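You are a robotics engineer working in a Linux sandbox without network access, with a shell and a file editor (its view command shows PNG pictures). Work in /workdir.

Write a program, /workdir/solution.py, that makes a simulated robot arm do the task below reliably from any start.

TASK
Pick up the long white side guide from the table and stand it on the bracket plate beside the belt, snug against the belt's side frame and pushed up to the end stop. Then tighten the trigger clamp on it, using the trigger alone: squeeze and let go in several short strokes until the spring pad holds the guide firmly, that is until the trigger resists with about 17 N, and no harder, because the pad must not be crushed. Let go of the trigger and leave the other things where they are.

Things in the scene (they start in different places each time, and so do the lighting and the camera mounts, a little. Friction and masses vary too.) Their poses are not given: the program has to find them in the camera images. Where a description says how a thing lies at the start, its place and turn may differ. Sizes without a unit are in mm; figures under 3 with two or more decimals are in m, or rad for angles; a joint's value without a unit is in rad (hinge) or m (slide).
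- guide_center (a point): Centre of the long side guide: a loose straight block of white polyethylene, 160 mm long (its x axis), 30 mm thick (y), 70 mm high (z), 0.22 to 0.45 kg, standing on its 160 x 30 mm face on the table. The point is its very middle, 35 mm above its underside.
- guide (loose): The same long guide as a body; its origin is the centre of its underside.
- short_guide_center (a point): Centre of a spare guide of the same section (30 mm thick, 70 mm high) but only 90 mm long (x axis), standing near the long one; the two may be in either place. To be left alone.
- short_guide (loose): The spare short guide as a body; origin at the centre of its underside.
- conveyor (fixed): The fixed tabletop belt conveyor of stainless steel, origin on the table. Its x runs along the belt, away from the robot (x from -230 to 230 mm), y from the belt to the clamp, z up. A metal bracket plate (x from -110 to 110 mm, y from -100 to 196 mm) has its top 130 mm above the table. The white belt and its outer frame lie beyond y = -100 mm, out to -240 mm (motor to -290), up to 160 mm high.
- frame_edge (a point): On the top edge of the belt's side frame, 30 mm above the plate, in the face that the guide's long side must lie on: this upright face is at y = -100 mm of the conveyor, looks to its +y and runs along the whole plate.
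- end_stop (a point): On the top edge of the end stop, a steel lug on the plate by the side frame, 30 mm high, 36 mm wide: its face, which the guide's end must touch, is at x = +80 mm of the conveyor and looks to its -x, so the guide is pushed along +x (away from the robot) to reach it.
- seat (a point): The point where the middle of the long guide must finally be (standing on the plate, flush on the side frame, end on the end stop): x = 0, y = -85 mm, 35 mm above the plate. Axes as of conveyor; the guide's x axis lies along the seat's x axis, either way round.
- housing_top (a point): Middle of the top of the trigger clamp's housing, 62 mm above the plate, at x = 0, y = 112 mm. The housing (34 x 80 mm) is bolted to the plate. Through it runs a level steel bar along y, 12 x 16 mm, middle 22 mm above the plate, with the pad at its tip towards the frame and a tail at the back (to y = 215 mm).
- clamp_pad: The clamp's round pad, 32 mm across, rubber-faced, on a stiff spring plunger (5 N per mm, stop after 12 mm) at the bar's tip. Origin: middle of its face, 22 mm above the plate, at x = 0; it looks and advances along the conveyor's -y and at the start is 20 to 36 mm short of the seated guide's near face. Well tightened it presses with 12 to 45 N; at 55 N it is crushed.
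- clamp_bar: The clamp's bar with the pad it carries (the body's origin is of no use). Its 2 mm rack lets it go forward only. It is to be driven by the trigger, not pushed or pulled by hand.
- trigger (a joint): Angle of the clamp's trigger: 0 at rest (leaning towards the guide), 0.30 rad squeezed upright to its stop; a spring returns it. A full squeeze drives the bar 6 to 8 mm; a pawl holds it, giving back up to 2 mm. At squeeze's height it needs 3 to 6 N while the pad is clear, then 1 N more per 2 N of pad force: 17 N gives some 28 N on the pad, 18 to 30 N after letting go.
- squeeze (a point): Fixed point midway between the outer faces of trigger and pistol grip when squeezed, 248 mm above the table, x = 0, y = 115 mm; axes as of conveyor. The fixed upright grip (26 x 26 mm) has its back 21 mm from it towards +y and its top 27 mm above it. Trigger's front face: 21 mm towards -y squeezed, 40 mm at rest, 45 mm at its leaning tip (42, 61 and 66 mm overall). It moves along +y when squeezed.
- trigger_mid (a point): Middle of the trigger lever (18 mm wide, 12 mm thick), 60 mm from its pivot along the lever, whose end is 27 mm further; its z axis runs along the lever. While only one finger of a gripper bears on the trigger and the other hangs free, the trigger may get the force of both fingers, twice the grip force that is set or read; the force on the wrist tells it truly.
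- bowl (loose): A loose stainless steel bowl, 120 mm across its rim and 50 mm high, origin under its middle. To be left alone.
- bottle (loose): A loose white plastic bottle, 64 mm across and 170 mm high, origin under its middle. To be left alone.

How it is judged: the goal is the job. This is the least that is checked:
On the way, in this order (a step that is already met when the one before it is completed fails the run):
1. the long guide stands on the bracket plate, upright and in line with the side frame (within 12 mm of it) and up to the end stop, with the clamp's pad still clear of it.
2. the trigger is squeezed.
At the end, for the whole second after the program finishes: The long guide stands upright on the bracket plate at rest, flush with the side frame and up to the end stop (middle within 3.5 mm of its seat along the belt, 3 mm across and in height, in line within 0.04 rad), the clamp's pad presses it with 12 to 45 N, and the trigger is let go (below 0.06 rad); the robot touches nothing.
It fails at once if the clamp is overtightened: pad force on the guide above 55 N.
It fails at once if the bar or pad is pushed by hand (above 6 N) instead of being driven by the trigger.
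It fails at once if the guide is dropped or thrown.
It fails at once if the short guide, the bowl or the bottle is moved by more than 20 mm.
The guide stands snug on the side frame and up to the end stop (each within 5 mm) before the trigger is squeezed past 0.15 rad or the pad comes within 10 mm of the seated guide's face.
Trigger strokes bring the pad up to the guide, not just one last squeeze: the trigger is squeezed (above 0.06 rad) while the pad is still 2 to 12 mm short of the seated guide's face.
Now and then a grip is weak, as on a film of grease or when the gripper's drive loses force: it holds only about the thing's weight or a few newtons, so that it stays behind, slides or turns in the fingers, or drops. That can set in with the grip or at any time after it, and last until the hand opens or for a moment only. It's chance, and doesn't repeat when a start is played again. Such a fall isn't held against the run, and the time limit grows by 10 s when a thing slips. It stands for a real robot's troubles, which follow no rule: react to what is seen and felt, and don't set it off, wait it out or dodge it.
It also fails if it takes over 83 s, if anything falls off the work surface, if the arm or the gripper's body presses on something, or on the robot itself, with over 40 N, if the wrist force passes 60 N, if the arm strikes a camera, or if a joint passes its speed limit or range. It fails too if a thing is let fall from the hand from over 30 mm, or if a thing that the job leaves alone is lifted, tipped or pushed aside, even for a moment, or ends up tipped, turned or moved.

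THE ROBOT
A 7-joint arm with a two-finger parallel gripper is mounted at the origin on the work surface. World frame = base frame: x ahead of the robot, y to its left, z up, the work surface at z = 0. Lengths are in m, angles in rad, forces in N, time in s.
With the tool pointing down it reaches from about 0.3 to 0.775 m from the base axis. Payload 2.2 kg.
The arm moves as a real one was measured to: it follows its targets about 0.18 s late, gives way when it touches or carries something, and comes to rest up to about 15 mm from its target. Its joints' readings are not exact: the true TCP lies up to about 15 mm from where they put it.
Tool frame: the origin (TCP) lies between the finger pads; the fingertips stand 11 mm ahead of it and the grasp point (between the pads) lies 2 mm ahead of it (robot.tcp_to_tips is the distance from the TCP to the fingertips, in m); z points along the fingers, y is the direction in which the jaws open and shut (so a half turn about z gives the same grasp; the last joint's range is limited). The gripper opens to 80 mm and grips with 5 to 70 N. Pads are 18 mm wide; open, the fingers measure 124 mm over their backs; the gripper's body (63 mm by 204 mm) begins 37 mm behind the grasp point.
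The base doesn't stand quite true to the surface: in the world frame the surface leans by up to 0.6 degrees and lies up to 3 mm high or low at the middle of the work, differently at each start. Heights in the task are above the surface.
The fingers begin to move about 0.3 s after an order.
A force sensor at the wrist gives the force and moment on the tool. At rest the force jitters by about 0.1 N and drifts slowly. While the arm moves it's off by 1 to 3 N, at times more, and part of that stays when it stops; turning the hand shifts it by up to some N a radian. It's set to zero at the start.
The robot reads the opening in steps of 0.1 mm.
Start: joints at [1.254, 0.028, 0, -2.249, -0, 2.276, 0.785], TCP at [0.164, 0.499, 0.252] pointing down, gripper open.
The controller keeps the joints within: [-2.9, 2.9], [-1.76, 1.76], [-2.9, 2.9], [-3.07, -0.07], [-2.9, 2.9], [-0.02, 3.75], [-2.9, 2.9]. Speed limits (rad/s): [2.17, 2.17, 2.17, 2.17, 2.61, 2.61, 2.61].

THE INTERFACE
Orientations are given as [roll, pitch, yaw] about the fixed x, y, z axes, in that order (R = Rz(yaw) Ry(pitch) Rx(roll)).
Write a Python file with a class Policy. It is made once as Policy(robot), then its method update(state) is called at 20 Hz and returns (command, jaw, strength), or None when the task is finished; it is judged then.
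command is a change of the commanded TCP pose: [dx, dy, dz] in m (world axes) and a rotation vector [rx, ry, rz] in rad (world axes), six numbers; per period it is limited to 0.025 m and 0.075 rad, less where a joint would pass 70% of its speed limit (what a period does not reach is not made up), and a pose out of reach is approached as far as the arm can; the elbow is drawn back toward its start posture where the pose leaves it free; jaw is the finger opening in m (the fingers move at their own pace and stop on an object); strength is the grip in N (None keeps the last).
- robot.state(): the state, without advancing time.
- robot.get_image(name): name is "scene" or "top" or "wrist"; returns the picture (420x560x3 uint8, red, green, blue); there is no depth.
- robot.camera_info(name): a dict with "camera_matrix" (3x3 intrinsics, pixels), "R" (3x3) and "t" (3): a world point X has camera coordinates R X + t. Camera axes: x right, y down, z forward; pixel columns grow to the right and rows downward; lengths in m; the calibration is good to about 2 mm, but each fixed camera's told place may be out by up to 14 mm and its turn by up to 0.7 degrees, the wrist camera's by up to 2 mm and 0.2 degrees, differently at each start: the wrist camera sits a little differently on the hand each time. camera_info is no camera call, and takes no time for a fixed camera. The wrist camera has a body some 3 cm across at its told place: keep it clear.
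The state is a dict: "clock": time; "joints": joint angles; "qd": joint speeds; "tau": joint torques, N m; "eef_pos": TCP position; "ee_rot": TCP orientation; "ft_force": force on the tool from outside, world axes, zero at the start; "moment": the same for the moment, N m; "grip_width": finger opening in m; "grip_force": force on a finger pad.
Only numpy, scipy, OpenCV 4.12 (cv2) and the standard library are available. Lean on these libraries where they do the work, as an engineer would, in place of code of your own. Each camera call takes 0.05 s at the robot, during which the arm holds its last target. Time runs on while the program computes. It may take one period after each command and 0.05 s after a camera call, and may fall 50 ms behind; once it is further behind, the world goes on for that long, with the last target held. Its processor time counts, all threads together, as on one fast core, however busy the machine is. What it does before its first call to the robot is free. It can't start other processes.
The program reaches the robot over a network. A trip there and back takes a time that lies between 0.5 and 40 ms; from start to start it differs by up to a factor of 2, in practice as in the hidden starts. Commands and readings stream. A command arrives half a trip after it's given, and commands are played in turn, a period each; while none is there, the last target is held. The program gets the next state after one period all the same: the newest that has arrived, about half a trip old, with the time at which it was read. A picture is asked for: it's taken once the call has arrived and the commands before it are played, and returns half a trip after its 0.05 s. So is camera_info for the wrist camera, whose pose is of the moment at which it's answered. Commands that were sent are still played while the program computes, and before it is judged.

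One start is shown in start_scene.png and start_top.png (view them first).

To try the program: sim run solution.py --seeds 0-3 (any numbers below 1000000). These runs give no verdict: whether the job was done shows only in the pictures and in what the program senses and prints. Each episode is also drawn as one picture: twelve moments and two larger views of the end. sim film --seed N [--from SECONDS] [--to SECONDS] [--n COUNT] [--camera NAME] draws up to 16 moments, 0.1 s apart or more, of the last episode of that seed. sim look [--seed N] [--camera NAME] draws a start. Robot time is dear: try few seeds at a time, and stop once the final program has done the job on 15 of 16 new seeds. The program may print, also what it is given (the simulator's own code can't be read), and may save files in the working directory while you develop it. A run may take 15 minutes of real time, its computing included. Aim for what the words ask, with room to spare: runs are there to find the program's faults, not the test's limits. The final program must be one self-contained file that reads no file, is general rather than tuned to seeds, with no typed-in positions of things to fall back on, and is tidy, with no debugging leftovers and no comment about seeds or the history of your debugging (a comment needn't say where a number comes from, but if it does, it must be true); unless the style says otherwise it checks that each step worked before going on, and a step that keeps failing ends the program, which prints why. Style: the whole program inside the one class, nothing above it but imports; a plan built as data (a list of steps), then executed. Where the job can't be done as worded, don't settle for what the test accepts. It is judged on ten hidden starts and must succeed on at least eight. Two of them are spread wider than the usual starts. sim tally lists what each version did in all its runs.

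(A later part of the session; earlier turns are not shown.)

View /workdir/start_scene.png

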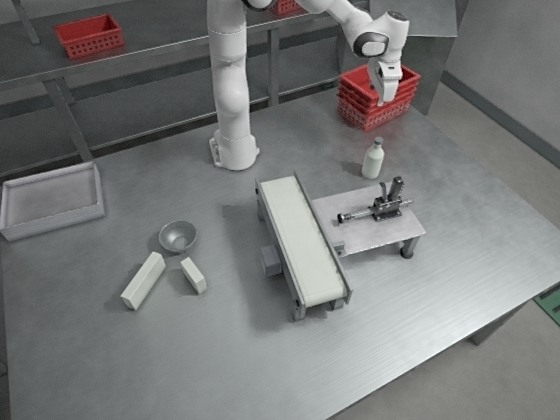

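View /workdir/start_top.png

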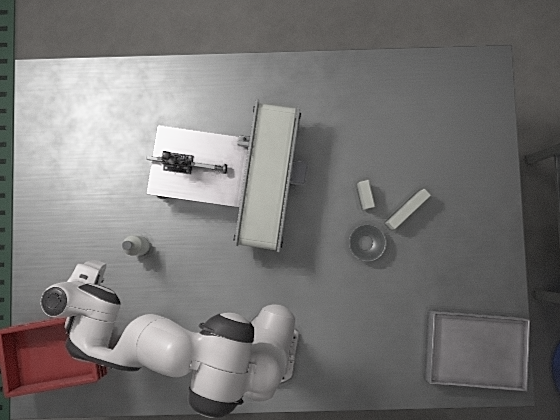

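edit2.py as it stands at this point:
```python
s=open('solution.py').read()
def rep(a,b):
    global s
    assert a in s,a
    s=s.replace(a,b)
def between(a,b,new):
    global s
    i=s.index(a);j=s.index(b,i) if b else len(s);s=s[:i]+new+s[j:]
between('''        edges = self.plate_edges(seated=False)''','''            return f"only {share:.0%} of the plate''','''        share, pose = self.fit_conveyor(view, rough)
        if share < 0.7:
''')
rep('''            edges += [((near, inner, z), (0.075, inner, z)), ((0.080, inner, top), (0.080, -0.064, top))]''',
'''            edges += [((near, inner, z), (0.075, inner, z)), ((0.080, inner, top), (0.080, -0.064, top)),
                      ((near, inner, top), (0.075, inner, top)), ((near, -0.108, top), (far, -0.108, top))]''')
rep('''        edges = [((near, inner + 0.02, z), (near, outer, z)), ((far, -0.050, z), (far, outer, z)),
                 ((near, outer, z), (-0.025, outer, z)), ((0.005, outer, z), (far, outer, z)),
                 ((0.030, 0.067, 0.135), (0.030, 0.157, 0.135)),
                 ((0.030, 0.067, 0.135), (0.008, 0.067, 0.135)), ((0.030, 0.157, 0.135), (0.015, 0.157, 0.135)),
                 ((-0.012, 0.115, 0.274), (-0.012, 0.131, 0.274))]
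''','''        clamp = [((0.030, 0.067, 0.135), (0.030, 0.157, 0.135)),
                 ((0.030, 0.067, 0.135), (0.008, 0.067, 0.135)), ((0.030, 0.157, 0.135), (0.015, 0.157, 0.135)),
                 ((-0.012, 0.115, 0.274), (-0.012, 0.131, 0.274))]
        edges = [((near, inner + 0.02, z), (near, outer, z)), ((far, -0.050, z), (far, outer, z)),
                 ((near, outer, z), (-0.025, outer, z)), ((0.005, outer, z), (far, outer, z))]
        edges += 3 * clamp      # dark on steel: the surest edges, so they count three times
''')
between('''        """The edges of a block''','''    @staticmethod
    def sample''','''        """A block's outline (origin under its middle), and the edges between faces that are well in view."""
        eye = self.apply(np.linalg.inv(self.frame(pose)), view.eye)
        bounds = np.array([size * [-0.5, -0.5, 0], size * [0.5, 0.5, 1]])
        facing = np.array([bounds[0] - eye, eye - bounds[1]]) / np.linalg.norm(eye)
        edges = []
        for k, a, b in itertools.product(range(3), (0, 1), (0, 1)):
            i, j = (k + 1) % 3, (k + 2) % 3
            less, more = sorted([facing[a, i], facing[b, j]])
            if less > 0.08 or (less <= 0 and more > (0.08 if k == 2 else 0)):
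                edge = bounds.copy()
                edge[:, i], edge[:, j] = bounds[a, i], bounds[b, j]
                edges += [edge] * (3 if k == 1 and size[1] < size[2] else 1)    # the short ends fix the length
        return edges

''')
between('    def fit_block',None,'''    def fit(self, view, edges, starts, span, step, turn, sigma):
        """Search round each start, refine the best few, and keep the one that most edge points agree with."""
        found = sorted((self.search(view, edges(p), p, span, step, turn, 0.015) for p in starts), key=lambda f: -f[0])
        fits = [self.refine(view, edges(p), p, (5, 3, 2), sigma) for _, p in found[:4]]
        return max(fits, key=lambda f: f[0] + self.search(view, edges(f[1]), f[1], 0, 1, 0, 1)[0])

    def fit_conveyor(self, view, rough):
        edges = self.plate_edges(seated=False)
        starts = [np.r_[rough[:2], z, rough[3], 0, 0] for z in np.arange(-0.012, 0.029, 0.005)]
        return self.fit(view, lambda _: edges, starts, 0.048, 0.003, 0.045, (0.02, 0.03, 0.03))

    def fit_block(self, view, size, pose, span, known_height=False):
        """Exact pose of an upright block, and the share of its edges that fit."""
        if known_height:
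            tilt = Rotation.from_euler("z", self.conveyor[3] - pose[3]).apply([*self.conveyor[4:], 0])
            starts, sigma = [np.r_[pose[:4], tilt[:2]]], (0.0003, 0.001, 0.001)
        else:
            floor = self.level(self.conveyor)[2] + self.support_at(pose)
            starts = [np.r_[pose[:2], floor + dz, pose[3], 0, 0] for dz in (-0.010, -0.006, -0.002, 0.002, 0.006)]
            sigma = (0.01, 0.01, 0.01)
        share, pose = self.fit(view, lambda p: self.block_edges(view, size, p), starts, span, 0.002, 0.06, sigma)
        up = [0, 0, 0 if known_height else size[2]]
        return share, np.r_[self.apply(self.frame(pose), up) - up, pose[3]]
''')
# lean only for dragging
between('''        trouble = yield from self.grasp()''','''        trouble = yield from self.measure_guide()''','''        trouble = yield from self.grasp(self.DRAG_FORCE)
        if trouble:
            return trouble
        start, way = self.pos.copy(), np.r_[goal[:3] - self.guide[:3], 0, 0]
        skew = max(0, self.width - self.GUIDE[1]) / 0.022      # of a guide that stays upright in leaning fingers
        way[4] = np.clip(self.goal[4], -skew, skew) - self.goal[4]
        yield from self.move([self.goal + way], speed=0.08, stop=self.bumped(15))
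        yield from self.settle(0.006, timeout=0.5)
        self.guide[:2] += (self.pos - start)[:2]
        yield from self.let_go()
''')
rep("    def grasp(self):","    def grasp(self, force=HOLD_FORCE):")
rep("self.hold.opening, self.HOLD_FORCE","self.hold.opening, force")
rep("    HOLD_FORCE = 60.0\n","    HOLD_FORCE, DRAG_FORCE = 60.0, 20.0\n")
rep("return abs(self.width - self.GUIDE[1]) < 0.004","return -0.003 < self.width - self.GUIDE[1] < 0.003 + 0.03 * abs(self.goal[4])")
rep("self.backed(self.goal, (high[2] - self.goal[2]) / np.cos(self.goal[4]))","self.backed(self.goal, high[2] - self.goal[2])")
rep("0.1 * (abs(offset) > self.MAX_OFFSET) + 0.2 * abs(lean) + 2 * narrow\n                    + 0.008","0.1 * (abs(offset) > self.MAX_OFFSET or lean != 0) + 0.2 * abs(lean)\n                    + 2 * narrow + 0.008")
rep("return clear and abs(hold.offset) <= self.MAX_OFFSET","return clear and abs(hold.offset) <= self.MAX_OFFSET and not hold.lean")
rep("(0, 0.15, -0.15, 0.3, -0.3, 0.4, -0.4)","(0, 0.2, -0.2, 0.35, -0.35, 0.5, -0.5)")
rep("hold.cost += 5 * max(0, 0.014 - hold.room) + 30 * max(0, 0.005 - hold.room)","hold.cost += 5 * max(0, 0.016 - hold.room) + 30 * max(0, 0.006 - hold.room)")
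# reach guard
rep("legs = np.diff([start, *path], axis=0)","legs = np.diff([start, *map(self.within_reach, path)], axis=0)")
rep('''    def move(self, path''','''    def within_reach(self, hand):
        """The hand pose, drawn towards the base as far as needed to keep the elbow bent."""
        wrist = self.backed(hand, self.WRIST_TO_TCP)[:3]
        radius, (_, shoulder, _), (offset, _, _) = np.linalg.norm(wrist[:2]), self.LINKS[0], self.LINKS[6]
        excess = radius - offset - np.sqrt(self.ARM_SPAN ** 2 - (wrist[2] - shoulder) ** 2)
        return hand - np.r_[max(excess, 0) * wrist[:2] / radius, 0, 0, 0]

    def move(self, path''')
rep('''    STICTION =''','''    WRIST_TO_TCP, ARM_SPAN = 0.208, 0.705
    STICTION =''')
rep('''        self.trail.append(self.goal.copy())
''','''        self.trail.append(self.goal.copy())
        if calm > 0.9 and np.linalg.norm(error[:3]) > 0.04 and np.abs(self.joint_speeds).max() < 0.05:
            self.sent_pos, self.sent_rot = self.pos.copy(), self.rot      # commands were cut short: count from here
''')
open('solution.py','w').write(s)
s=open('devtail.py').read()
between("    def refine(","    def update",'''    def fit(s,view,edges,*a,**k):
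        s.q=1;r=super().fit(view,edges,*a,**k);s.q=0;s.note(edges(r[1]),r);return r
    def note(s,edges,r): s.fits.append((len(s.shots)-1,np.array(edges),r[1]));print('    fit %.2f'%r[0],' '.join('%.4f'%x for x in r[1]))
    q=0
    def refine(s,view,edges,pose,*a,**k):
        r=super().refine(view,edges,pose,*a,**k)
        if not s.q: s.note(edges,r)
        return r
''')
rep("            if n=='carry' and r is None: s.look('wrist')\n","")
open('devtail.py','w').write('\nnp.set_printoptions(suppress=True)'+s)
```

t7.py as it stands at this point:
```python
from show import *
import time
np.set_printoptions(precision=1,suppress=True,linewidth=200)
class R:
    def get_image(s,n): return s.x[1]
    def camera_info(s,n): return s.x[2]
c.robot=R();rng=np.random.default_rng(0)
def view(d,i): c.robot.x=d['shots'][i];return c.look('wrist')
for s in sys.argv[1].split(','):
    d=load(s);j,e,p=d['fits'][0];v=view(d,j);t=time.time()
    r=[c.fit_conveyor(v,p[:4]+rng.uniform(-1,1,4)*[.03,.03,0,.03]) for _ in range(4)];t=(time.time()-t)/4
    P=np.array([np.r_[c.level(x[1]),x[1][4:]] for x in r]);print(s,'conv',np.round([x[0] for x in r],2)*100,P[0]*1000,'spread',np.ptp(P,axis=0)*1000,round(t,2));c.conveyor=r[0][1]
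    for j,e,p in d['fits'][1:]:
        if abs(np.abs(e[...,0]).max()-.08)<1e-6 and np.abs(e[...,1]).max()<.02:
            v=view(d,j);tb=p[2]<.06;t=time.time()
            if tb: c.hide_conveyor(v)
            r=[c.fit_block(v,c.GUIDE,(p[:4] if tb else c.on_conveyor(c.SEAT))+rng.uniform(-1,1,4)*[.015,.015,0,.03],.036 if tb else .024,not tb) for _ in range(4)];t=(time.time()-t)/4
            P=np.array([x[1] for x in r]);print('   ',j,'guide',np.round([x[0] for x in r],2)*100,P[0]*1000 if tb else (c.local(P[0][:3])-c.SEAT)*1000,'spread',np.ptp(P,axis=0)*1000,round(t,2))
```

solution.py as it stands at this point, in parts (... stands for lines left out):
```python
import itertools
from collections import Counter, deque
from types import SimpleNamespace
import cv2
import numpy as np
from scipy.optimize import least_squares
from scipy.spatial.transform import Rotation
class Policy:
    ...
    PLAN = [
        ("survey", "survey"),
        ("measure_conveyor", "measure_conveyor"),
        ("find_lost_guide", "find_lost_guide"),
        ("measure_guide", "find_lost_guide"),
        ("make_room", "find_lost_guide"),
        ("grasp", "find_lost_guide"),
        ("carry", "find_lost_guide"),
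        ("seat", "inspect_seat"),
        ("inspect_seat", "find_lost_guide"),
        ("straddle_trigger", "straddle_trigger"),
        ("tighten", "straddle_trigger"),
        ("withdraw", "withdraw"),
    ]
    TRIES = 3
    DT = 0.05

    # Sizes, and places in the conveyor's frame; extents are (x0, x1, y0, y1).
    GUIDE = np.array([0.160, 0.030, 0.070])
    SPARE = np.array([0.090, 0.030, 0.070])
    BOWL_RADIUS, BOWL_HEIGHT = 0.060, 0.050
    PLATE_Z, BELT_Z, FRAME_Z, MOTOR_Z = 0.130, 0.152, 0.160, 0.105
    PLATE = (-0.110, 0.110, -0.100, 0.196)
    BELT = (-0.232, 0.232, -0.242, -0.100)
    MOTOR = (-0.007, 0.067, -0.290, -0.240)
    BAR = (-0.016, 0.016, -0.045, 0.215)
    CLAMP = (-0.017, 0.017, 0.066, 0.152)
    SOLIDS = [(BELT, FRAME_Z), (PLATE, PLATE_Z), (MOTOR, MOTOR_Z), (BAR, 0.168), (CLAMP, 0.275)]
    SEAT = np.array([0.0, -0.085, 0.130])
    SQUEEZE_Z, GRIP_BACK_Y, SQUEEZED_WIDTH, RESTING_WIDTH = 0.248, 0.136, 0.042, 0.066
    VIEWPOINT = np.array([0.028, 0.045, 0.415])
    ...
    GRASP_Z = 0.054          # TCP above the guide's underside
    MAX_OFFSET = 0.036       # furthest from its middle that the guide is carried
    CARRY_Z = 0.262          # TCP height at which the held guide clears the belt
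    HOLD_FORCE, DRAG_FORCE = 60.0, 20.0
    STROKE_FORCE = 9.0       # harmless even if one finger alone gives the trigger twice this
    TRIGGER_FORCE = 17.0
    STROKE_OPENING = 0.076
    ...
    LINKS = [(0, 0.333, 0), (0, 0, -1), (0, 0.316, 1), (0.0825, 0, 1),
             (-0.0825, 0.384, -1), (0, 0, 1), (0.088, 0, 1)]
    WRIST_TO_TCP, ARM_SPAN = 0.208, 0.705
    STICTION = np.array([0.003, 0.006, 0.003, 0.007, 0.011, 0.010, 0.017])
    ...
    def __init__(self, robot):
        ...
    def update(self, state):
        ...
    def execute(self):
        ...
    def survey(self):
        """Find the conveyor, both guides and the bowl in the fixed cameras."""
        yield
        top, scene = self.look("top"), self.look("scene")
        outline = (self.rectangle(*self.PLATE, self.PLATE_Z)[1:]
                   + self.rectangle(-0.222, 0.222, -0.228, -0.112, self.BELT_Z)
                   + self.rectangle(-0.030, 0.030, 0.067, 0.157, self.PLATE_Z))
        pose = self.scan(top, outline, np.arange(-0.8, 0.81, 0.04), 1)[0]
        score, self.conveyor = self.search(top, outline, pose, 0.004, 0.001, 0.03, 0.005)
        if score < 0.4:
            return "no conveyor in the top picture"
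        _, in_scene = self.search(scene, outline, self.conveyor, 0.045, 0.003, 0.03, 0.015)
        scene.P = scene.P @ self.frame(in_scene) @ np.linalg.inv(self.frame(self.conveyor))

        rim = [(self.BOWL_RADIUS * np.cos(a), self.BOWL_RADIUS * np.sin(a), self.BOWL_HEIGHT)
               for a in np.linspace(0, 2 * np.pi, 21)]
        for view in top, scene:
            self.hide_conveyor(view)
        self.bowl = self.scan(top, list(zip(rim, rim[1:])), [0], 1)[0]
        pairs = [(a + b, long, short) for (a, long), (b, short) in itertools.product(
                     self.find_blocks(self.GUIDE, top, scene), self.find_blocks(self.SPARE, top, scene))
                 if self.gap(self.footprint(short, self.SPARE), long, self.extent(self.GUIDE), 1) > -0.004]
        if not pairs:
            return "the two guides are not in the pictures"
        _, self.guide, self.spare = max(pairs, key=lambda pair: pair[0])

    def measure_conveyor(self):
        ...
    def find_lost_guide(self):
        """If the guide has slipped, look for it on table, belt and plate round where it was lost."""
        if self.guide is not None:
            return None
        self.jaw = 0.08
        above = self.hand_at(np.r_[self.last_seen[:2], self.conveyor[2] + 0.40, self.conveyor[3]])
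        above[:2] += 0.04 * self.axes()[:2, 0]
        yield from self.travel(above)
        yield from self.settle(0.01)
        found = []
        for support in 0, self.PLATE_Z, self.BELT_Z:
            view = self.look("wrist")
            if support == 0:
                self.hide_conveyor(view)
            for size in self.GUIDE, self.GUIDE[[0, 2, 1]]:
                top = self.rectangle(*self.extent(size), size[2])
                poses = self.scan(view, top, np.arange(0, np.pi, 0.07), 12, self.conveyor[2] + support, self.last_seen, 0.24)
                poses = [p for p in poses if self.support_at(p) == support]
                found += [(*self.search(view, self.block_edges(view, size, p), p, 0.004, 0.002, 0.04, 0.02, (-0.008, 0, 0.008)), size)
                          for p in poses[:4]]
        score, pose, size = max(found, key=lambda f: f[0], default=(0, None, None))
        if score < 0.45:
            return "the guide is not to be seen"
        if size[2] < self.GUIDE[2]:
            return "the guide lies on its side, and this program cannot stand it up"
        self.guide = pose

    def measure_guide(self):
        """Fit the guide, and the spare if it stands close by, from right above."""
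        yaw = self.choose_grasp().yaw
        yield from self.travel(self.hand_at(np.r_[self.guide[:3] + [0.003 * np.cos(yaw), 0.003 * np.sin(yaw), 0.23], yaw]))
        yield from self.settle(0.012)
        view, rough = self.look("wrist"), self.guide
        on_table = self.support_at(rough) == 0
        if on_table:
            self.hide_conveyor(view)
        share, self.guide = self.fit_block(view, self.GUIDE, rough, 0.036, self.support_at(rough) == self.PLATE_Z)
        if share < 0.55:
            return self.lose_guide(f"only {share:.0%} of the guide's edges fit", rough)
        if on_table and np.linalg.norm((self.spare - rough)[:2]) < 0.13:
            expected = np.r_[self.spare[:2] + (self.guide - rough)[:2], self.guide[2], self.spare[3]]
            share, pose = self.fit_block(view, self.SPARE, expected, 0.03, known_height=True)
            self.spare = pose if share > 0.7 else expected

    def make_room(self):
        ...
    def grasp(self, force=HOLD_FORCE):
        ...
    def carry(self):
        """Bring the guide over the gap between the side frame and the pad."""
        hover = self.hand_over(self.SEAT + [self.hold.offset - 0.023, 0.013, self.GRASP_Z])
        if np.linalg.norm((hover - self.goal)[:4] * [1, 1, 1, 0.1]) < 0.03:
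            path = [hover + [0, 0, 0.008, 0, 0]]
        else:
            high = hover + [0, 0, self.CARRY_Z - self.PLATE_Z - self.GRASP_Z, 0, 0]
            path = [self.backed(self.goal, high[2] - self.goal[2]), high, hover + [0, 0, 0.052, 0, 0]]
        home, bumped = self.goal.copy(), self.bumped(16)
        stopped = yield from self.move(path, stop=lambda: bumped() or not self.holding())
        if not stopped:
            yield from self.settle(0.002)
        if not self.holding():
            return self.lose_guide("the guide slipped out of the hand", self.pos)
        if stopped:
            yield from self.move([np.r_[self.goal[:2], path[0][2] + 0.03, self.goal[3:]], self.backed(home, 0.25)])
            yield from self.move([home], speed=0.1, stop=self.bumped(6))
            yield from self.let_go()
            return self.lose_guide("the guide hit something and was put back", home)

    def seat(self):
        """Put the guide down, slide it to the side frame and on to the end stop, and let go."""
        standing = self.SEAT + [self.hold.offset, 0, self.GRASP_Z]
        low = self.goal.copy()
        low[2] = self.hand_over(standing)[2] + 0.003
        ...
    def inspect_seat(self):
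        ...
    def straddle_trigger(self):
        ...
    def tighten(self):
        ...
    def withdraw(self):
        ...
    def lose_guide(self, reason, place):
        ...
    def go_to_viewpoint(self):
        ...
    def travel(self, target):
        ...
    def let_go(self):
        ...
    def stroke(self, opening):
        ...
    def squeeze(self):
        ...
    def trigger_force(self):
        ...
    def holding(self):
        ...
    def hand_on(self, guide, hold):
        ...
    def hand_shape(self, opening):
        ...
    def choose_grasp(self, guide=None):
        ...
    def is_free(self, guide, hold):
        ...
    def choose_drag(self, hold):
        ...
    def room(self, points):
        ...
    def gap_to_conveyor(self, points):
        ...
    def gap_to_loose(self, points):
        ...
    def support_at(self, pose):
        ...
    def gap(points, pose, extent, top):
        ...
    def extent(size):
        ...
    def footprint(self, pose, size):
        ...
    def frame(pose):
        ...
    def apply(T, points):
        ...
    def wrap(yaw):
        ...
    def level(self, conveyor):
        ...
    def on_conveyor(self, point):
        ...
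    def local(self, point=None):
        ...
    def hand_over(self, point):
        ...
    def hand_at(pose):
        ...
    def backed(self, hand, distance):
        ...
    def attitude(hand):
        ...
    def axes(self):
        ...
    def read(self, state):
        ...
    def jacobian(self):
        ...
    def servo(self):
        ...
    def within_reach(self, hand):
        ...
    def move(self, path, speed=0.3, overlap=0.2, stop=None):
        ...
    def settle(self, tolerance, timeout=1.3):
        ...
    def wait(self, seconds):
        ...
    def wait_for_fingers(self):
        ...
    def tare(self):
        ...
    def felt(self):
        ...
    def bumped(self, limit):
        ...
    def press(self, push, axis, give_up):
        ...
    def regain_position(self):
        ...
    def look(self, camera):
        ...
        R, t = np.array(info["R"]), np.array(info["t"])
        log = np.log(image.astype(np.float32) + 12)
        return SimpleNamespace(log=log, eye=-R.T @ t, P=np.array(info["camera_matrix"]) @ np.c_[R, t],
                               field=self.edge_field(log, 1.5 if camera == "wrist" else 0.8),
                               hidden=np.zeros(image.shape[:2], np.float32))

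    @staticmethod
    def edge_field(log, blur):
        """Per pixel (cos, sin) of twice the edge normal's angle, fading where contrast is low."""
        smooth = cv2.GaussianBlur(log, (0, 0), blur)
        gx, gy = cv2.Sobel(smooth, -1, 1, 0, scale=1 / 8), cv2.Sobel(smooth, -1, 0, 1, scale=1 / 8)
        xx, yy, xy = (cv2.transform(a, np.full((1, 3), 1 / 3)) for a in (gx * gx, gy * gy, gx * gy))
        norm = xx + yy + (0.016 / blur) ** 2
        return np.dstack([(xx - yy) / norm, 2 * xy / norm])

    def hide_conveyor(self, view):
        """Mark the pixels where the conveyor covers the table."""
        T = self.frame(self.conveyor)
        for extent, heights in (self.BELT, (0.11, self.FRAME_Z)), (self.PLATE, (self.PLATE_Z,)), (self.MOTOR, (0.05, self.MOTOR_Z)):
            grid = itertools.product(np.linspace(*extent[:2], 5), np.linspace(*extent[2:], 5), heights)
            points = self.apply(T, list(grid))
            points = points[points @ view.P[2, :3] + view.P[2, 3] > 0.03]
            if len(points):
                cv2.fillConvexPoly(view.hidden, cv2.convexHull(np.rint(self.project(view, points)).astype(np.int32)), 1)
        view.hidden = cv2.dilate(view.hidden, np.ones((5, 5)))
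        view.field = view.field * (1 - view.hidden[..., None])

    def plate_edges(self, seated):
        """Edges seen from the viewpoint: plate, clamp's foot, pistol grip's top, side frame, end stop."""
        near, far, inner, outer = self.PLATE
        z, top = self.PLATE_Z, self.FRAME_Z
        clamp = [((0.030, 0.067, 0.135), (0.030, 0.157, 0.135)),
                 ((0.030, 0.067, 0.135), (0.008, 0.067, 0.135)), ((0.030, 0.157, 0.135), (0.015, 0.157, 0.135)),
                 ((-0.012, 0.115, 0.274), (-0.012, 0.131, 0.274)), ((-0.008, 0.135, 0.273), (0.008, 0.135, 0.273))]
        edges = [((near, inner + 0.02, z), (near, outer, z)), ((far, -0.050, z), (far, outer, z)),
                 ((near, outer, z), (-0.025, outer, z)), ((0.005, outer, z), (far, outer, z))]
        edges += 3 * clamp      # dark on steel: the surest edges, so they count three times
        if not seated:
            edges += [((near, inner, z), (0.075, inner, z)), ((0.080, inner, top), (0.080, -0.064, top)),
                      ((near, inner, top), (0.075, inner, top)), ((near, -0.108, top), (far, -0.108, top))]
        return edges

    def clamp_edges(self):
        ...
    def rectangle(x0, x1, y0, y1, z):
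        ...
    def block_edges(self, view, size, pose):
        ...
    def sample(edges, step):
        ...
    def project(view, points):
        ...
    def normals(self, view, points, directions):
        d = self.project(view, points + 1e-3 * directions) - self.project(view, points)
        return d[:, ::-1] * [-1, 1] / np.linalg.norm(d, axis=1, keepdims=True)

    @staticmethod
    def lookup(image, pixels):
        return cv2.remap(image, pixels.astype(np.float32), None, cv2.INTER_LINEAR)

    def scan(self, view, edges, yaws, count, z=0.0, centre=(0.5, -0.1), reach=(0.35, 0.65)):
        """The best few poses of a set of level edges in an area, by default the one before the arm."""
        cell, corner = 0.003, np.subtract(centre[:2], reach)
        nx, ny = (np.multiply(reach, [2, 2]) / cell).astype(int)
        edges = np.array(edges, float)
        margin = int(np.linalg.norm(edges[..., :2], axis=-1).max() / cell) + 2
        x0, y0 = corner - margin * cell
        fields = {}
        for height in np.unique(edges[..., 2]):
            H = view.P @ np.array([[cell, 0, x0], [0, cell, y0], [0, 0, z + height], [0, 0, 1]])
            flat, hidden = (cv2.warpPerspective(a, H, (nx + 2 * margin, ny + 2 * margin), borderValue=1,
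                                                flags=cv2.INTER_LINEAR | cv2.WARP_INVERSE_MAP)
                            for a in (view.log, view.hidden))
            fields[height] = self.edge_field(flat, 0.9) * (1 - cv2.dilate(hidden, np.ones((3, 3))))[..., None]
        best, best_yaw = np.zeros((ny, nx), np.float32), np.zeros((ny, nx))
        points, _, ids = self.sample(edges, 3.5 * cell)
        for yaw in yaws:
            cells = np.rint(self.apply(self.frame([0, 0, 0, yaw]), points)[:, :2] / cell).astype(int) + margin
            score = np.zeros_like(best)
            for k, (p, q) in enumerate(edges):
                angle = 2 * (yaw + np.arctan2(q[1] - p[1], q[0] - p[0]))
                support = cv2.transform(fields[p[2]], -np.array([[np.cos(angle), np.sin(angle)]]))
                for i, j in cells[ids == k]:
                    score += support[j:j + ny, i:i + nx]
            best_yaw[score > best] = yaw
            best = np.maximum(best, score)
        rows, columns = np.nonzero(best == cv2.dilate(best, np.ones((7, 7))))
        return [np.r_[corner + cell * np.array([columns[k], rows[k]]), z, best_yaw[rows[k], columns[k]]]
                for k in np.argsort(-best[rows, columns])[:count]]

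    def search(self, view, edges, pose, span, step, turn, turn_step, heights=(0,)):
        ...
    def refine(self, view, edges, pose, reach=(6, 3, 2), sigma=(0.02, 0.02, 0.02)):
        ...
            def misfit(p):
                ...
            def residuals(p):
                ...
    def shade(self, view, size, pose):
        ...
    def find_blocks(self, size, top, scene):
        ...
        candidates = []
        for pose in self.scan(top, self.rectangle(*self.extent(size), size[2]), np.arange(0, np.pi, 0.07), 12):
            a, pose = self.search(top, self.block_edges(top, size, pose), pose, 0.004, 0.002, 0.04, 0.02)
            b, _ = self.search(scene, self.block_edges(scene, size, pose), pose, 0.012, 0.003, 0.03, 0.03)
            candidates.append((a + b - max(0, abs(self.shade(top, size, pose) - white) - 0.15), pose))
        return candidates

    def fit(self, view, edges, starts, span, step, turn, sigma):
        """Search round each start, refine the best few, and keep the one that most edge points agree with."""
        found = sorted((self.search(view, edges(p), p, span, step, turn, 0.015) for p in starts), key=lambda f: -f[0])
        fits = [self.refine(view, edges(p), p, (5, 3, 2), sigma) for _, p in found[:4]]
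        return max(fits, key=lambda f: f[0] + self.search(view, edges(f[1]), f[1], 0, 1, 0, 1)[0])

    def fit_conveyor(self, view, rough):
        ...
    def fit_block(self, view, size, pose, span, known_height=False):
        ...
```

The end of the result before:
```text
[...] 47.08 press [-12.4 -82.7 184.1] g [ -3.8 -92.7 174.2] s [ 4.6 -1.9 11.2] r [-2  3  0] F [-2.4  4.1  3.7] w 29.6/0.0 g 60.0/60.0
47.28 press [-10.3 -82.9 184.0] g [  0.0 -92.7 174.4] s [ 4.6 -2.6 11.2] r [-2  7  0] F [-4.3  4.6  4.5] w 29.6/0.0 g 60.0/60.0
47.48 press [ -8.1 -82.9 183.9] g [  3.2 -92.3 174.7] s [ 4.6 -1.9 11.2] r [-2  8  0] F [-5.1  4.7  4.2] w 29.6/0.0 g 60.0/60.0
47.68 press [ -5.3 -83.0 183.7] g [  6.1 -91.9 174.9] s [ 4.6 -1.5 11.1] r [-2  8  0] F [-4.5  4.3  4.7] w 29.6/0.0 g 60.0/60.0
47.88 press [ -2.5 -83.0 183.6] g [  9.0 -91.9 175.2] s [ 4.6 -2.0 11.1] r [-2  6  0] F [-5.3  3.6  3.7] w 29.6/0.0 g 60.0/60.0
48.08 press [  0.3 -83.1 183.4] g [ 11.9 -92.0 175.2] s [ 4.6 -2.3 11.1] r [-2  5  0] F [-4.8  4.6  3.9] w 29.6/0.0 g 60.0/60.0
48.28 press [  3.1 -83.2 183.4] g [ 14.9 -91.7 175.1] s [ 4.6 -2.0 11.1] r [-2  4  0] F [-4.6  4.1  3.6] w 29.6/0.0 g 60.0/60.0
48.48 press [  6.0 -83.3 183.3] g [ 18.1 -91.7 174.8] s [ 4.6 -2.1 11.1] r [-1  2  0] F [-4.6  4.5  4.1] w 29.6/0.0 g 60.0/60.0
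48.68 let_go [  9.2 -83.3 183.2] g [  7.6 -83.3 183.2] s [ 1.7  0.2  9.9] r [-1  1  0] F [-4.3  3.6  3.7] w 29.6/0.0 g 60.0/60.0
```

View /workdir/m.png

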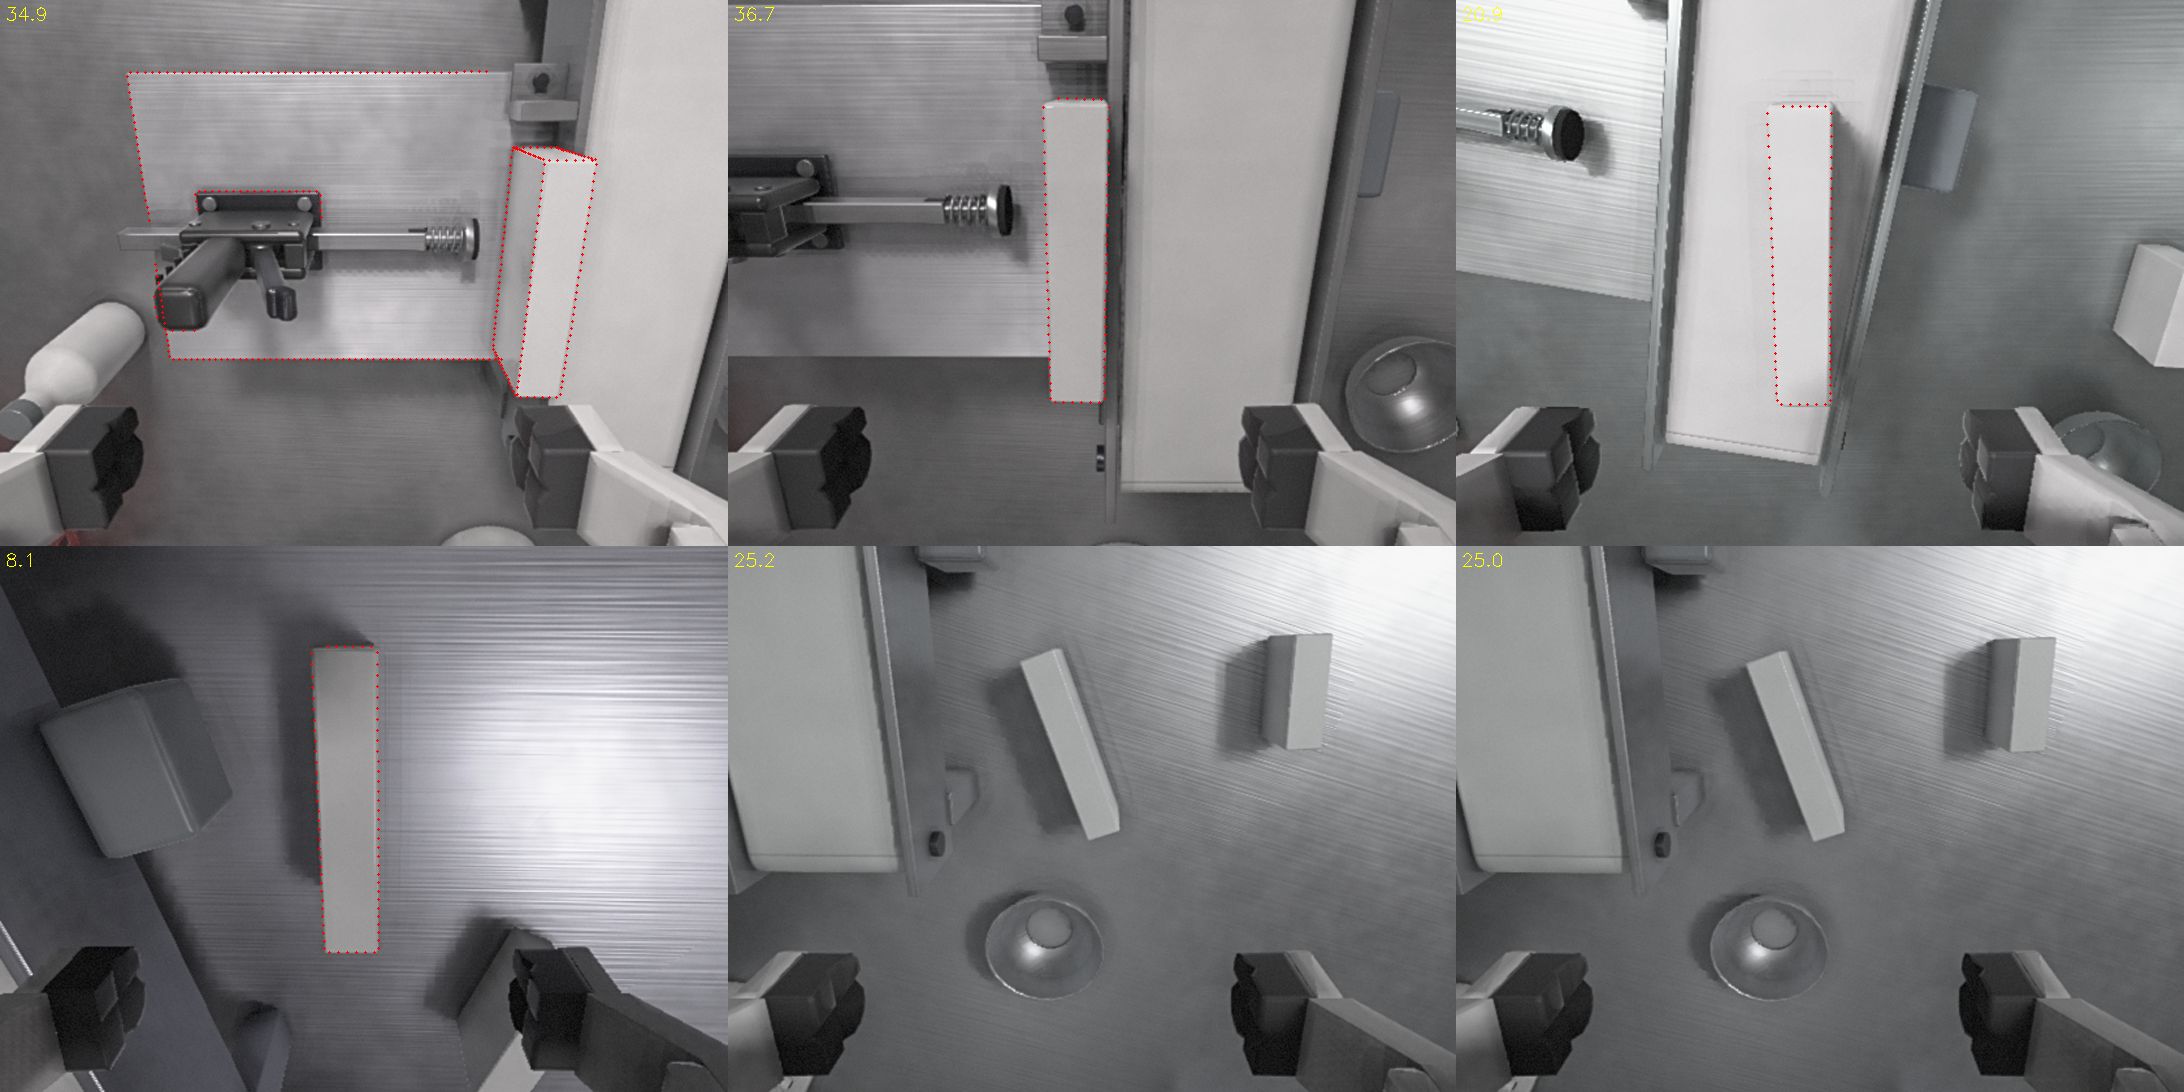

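```bash
cd /workdir; cat > edit6.py <<'E'
exec(open('edit2.py').read().split("between('''        edges")[0])
rep("0.130, 0.152, 0.160, 0.105","0.130, 0.147, 0.160, 0.105")
between("        found = []\n        for support in","    def measure_guide",'''        share, pose = self.spot_guide(self.look("wrist"))
        if share < 0.62:
            self.last_seen = self.last_seen - 0.06 * self.axes()[:, 1]
            return "no upright guide is to be seen (one that has toppled cannot be stood up by this program)"
        self.guide = pose

''')
rep('''        on_table = self.support_at(rough) == 0
        if on_table:
            self.hide_conveyor(view)
        share, self.guide = self.fit_block(view, self.GUIDE, rough, 0.036, self.support_at(rough) == self.PLATE_Z)
''','''        on_table = self.support_at(rough) == 0
        if on_table:
            view = self.without_conveyor(view)
        share, self.guide = self.fit_block(view, self.GUIDE, rough, 0.036 if on_table else 0.012, not on_table)
''')
rep('''        for view in top, scene:
            self.hide_conveyor(view)
''','''        top, scene = self.without_conveyor(top), self.without_conveyor(scene)
''')
between("    def hide_conveyor","    def plate_edges",'''    def without_conveyor(self, view):
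        """The view with those pixels marked as hidden where the conveyor covers the table."""
        T, hidden = self.frame(self.conveyor), view.hidden.copy()
        for extent, heights in [(self.BELT, (0.11, self.FRAME_Z)), (self.PLATE, (self.PLATE_Z,)),
                                (self.MOTOR, (0.05, self.MOTOR_Z))]:
            grid = itertools.product(np.linspace(*extent[:2], 5), np.linspace(*extent[2:], 5), heights)
            points = self.apply(T, list(grid))
            points = points[points @ view.P[2, :3] + view.P[2, 3] > 0.03]
            if len(points):
                cv2.fillConvexPoly(hidden, cv2.convexHull(np.rint(self.project(view, points)).astype(np.int32)), 1)
        hidden = cv2.dilate(hidden, np.ones((5, 5)))
        return SimpleNamespace(**{**vars(view), "hidden": hidden, "field": view.field * (1 - hidden[..., None])})

''')
rep('''    def fit(self, view''','''    def spot_guide(self, view):
        """The best fit of an upright guide on the table, the plate or the belt, near where it was last seen."""
        top = self.rectangle(*self.extent(self.GUIDE), self.GUIDE[2])
        face = self.GUIDE * list(itertools.product(np.linspace(-0.42, 0.42, 30), (-0.25, 0, 0.25), [1]))
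        fits = [(0.0, None)]
        for support, seen in (0, self.without_conveyor(view)), (self.PLATE_Z, view), (self.BELT_Z, view):
            z, poses = self.level(self.conveyor)[2] + support, []
            for pose in self.scan(seen, top, np.arange(0, np.pi, 0.05), 150, z, self.last_seen, 0.24, contrast=0.006):
                pixels = self.project(view, self.apply(self.frame(pose), face))
                plain = np.linalg.norm(self.lookup(view.field, pixels[None])[0], axis=1).mean() < 0.12
                if plain and self.support_at(pose) == support:
                    poses.append(pose)
            fits += [self.fit_block(seen, self.GUIDE, pose, 0.006, known_height=support > 0) for pose in poses[:3]]
        return max(fits, key=lambda fit: fit[0])

    def fit(self, view''')
rep("reach=(0.35, 0.65)):","reach=(0.35, 0.65), contrast=0.016):")
rep("self.edge_field(flat, 0.9)","self.edge_field(flat, 0.9, contrast)")
rep("def edge_field(log, blur):","def edge_field(log, blur, contrast=0.016):")
rep("(0.016 / blur)","(contrast / blur)")
between("        home, bumped = self.goal.copy()","    def seat(",'''        home, bumped = self.goal.copy(), self.bumped(16)
        over_home = lambda: np.linalg.norm((self.goal - home)[:2]) < 0.02
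        weak = lambda: self.grip_force < self.HOLD_FORCE / 4 and over_home()
        stopped = yield from self.move(path, stop=lambda: bumped() or weak() or not self.holding())
        if not stopped:
            yield from self.settle(0.002)
        if not self.holding():
            return self.lose_guide("the guide slipped out of the hand", self.pos)
        if stopped:
            reason = "the grip gave way" if weak() else "the guide hit something"
            if not over_home():
                yield from self.move([self.backed(self.goal, 0.03), self.backed(home, 0.24)])
            yield from self.move([home], speed=0.12, stop=self.bumped(7))
            yield from self.let_go()
            return f"{reason}, so the guide was put back"

''')
open('solution.py','w').write(s)
E
python3 edit6.py
cat > t9.py <<'E'
exec(open('t7.py').read().split('for s in sys')[0])
T=[]
for x in sys.argv[1].split(','):
    s,i=x.split(':');d=load(s);i=int(i);c.conveyor=d['fits'][0][2];v=view(d,i);c.last_seen=v.eye-[.11,0,0];t=time.time()
    fb=c.fit_block;L=[]
    def spy(*a,**k): r=fb(*a,**k);L.append((round(float(r[0]),2),round(float(r[1][2]),2)));return r
    c.fit_block=spy;sh,p=c.spot_guide(v);del c.fit_block
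    print(x,round(time.time()-t,2),round(sh,2),L)
    d['fits']=[(i,np.array(c.block_edges(v,c.GUIDE,p)),p)] if p is not None else [];T.append(tile(d,i,1))
while len(T)%4:T.append(T[0]*0)
cv2.imwrite('m.png',np.vstack([np.hstack(T[i:i+4]) for i in range(0,len(T),4)])[...,::-1])
E
OMP_NUM_THREADS=1 python3 t9.py 120:4,120:7,121:4,122:4,123:4,124:4,125:4,73:5,100:2,101:2,105:2,108:2
```

View /workdir/m.png

```text
120:4 0.67 0.51 [(0.0, 0.0), (0.0, 0.01), (0.18, 0.01), (0.33, 0.13), (0.51, 0.15), (0.34, 0.15), (0.0, 0.15)]
120:7 0.5 0.56 [(0.2, -0.0), (0.0, 0.0), (0.0, 0.01), (0.47, 0.13), (0.56, 0.13), (0.5, 0.13), (0.28, 0.15), (0.38, 0.15), (0.47, 0.15)]
121:4 0.7 0.81 [(0.42, 0.01), (0.59, 0.02), (0.74, 0.01), (0.81, 0.14), (0.35, 0.14), (0.39, 0.14), (0.0, 0.16), (0.36, 0.16), (0.33, 0.16)]
122:4 1.11 0.69 [(0.59, 0.0), (0.22, -0.0), (0.33, 0.01), (0.31, 0.14), (0.23, 0.14), (0.19, 0.14), (0.69, 0.16), (0.37, 0.16), (0.0, 0.16)]
123:4 0.68 0.76 [(0.68, 0.01), (0.62, 0.02), (0.59, 0.01), (0.49, 0.14), (0.76, 0.16), (0.63, 0.16), (0.32, 0.16)]
124:4 0.95 0.83 [(0.3, 0.01), (0.31, -0.0), (0.25, 0.01), (0.49, 0.14), (0.41, 0.14), (0.46, 0.14), (0.83, 0.15), (0.28, 0.15), (0.22, 0.15)]
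125:4 1.03 0.69 [(0.49, 0.01), (0.24, 0.01), (0.31, 0.0), (0.69, 0.16), (0.46, 0.16), (0.42, 0.16)]
73:5 1.01 1.0 [(1.0, 0.01), (0.17, 0.01), (0.16, 0.0), (0.43, 0.16), (0.19, 0.16), (0.2, 0.16)]
100:2 0.78 0.6 [(0.0, 0.01), (0.0, 0.01), (0.0, 0.01), (0.6, 0.14), (0.43, 0.15), (0.25, 0.15), (0.18, 0.15)]
101:2 1.04 0.61 [(0.34, 0.01), (0.34, 0.01), (0.0, -0.0), (0.61, 0.14), (0.49, 0.14), (0.15, 0.16), (0.47, 0.16), (0.0, 0.16)]
105:2 1.18 0.74 [(0.61, 0.02), (0.68, 0.02), (0.74, 0.01), (0.41, 0.14), (0.24, 0.16), (0.28, 0.16), (0.27, 0.16)]
108:2 1.19 0.7 [(0.61, 0.01), (0.7, 0.01), (0.51, 0.01), (0.54, 0.14), (0.4, 0.14), (0.41, 0.14), (0.45, 0.16), (0.23, 0.16), (0.0, 0.16)]
```

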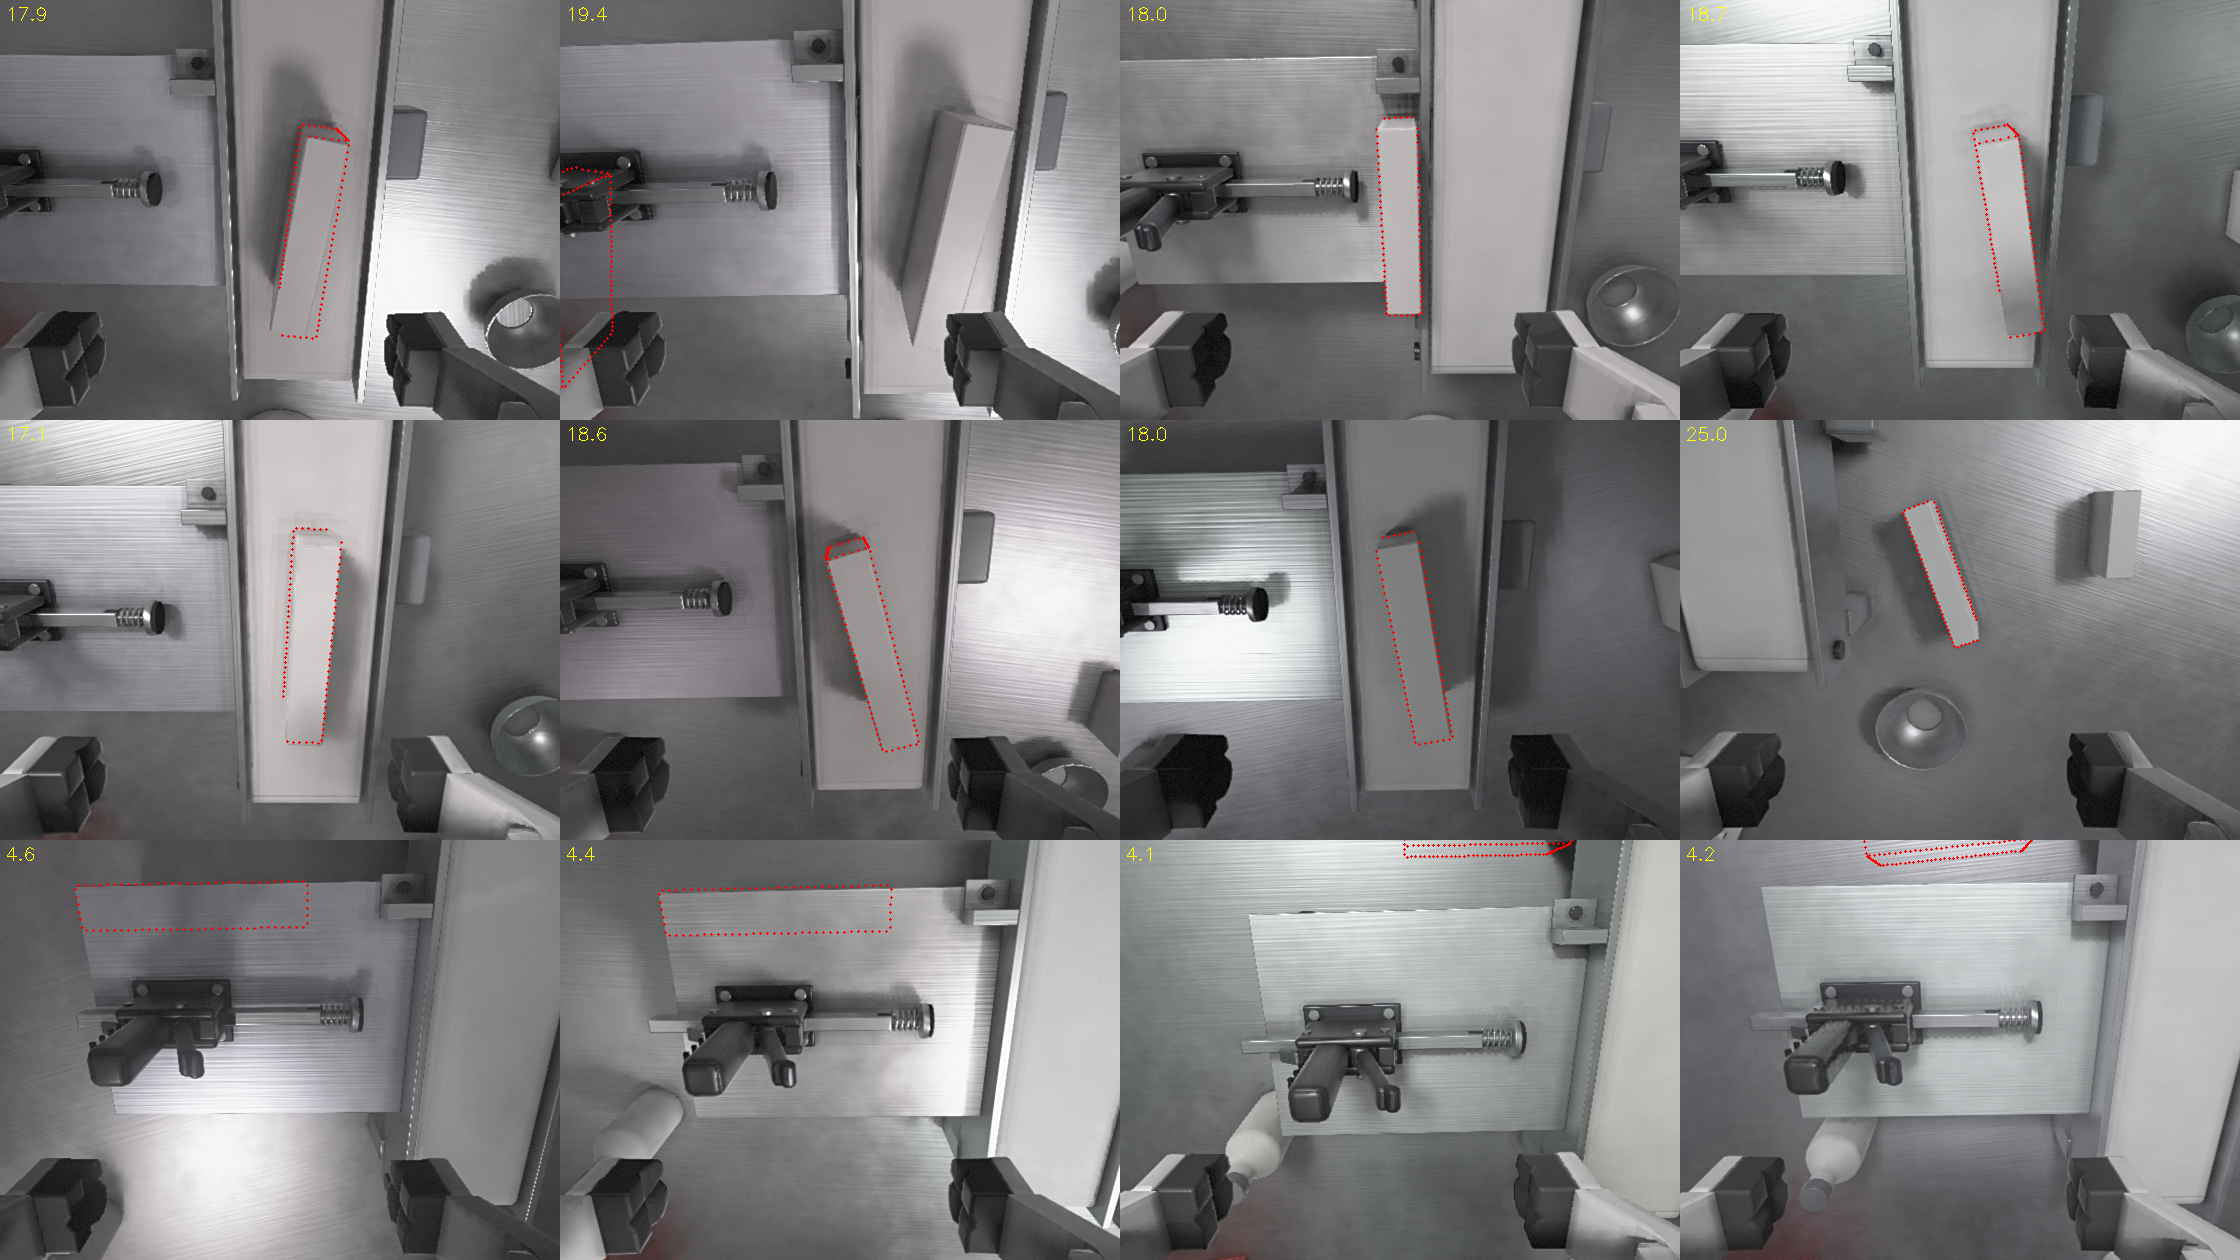

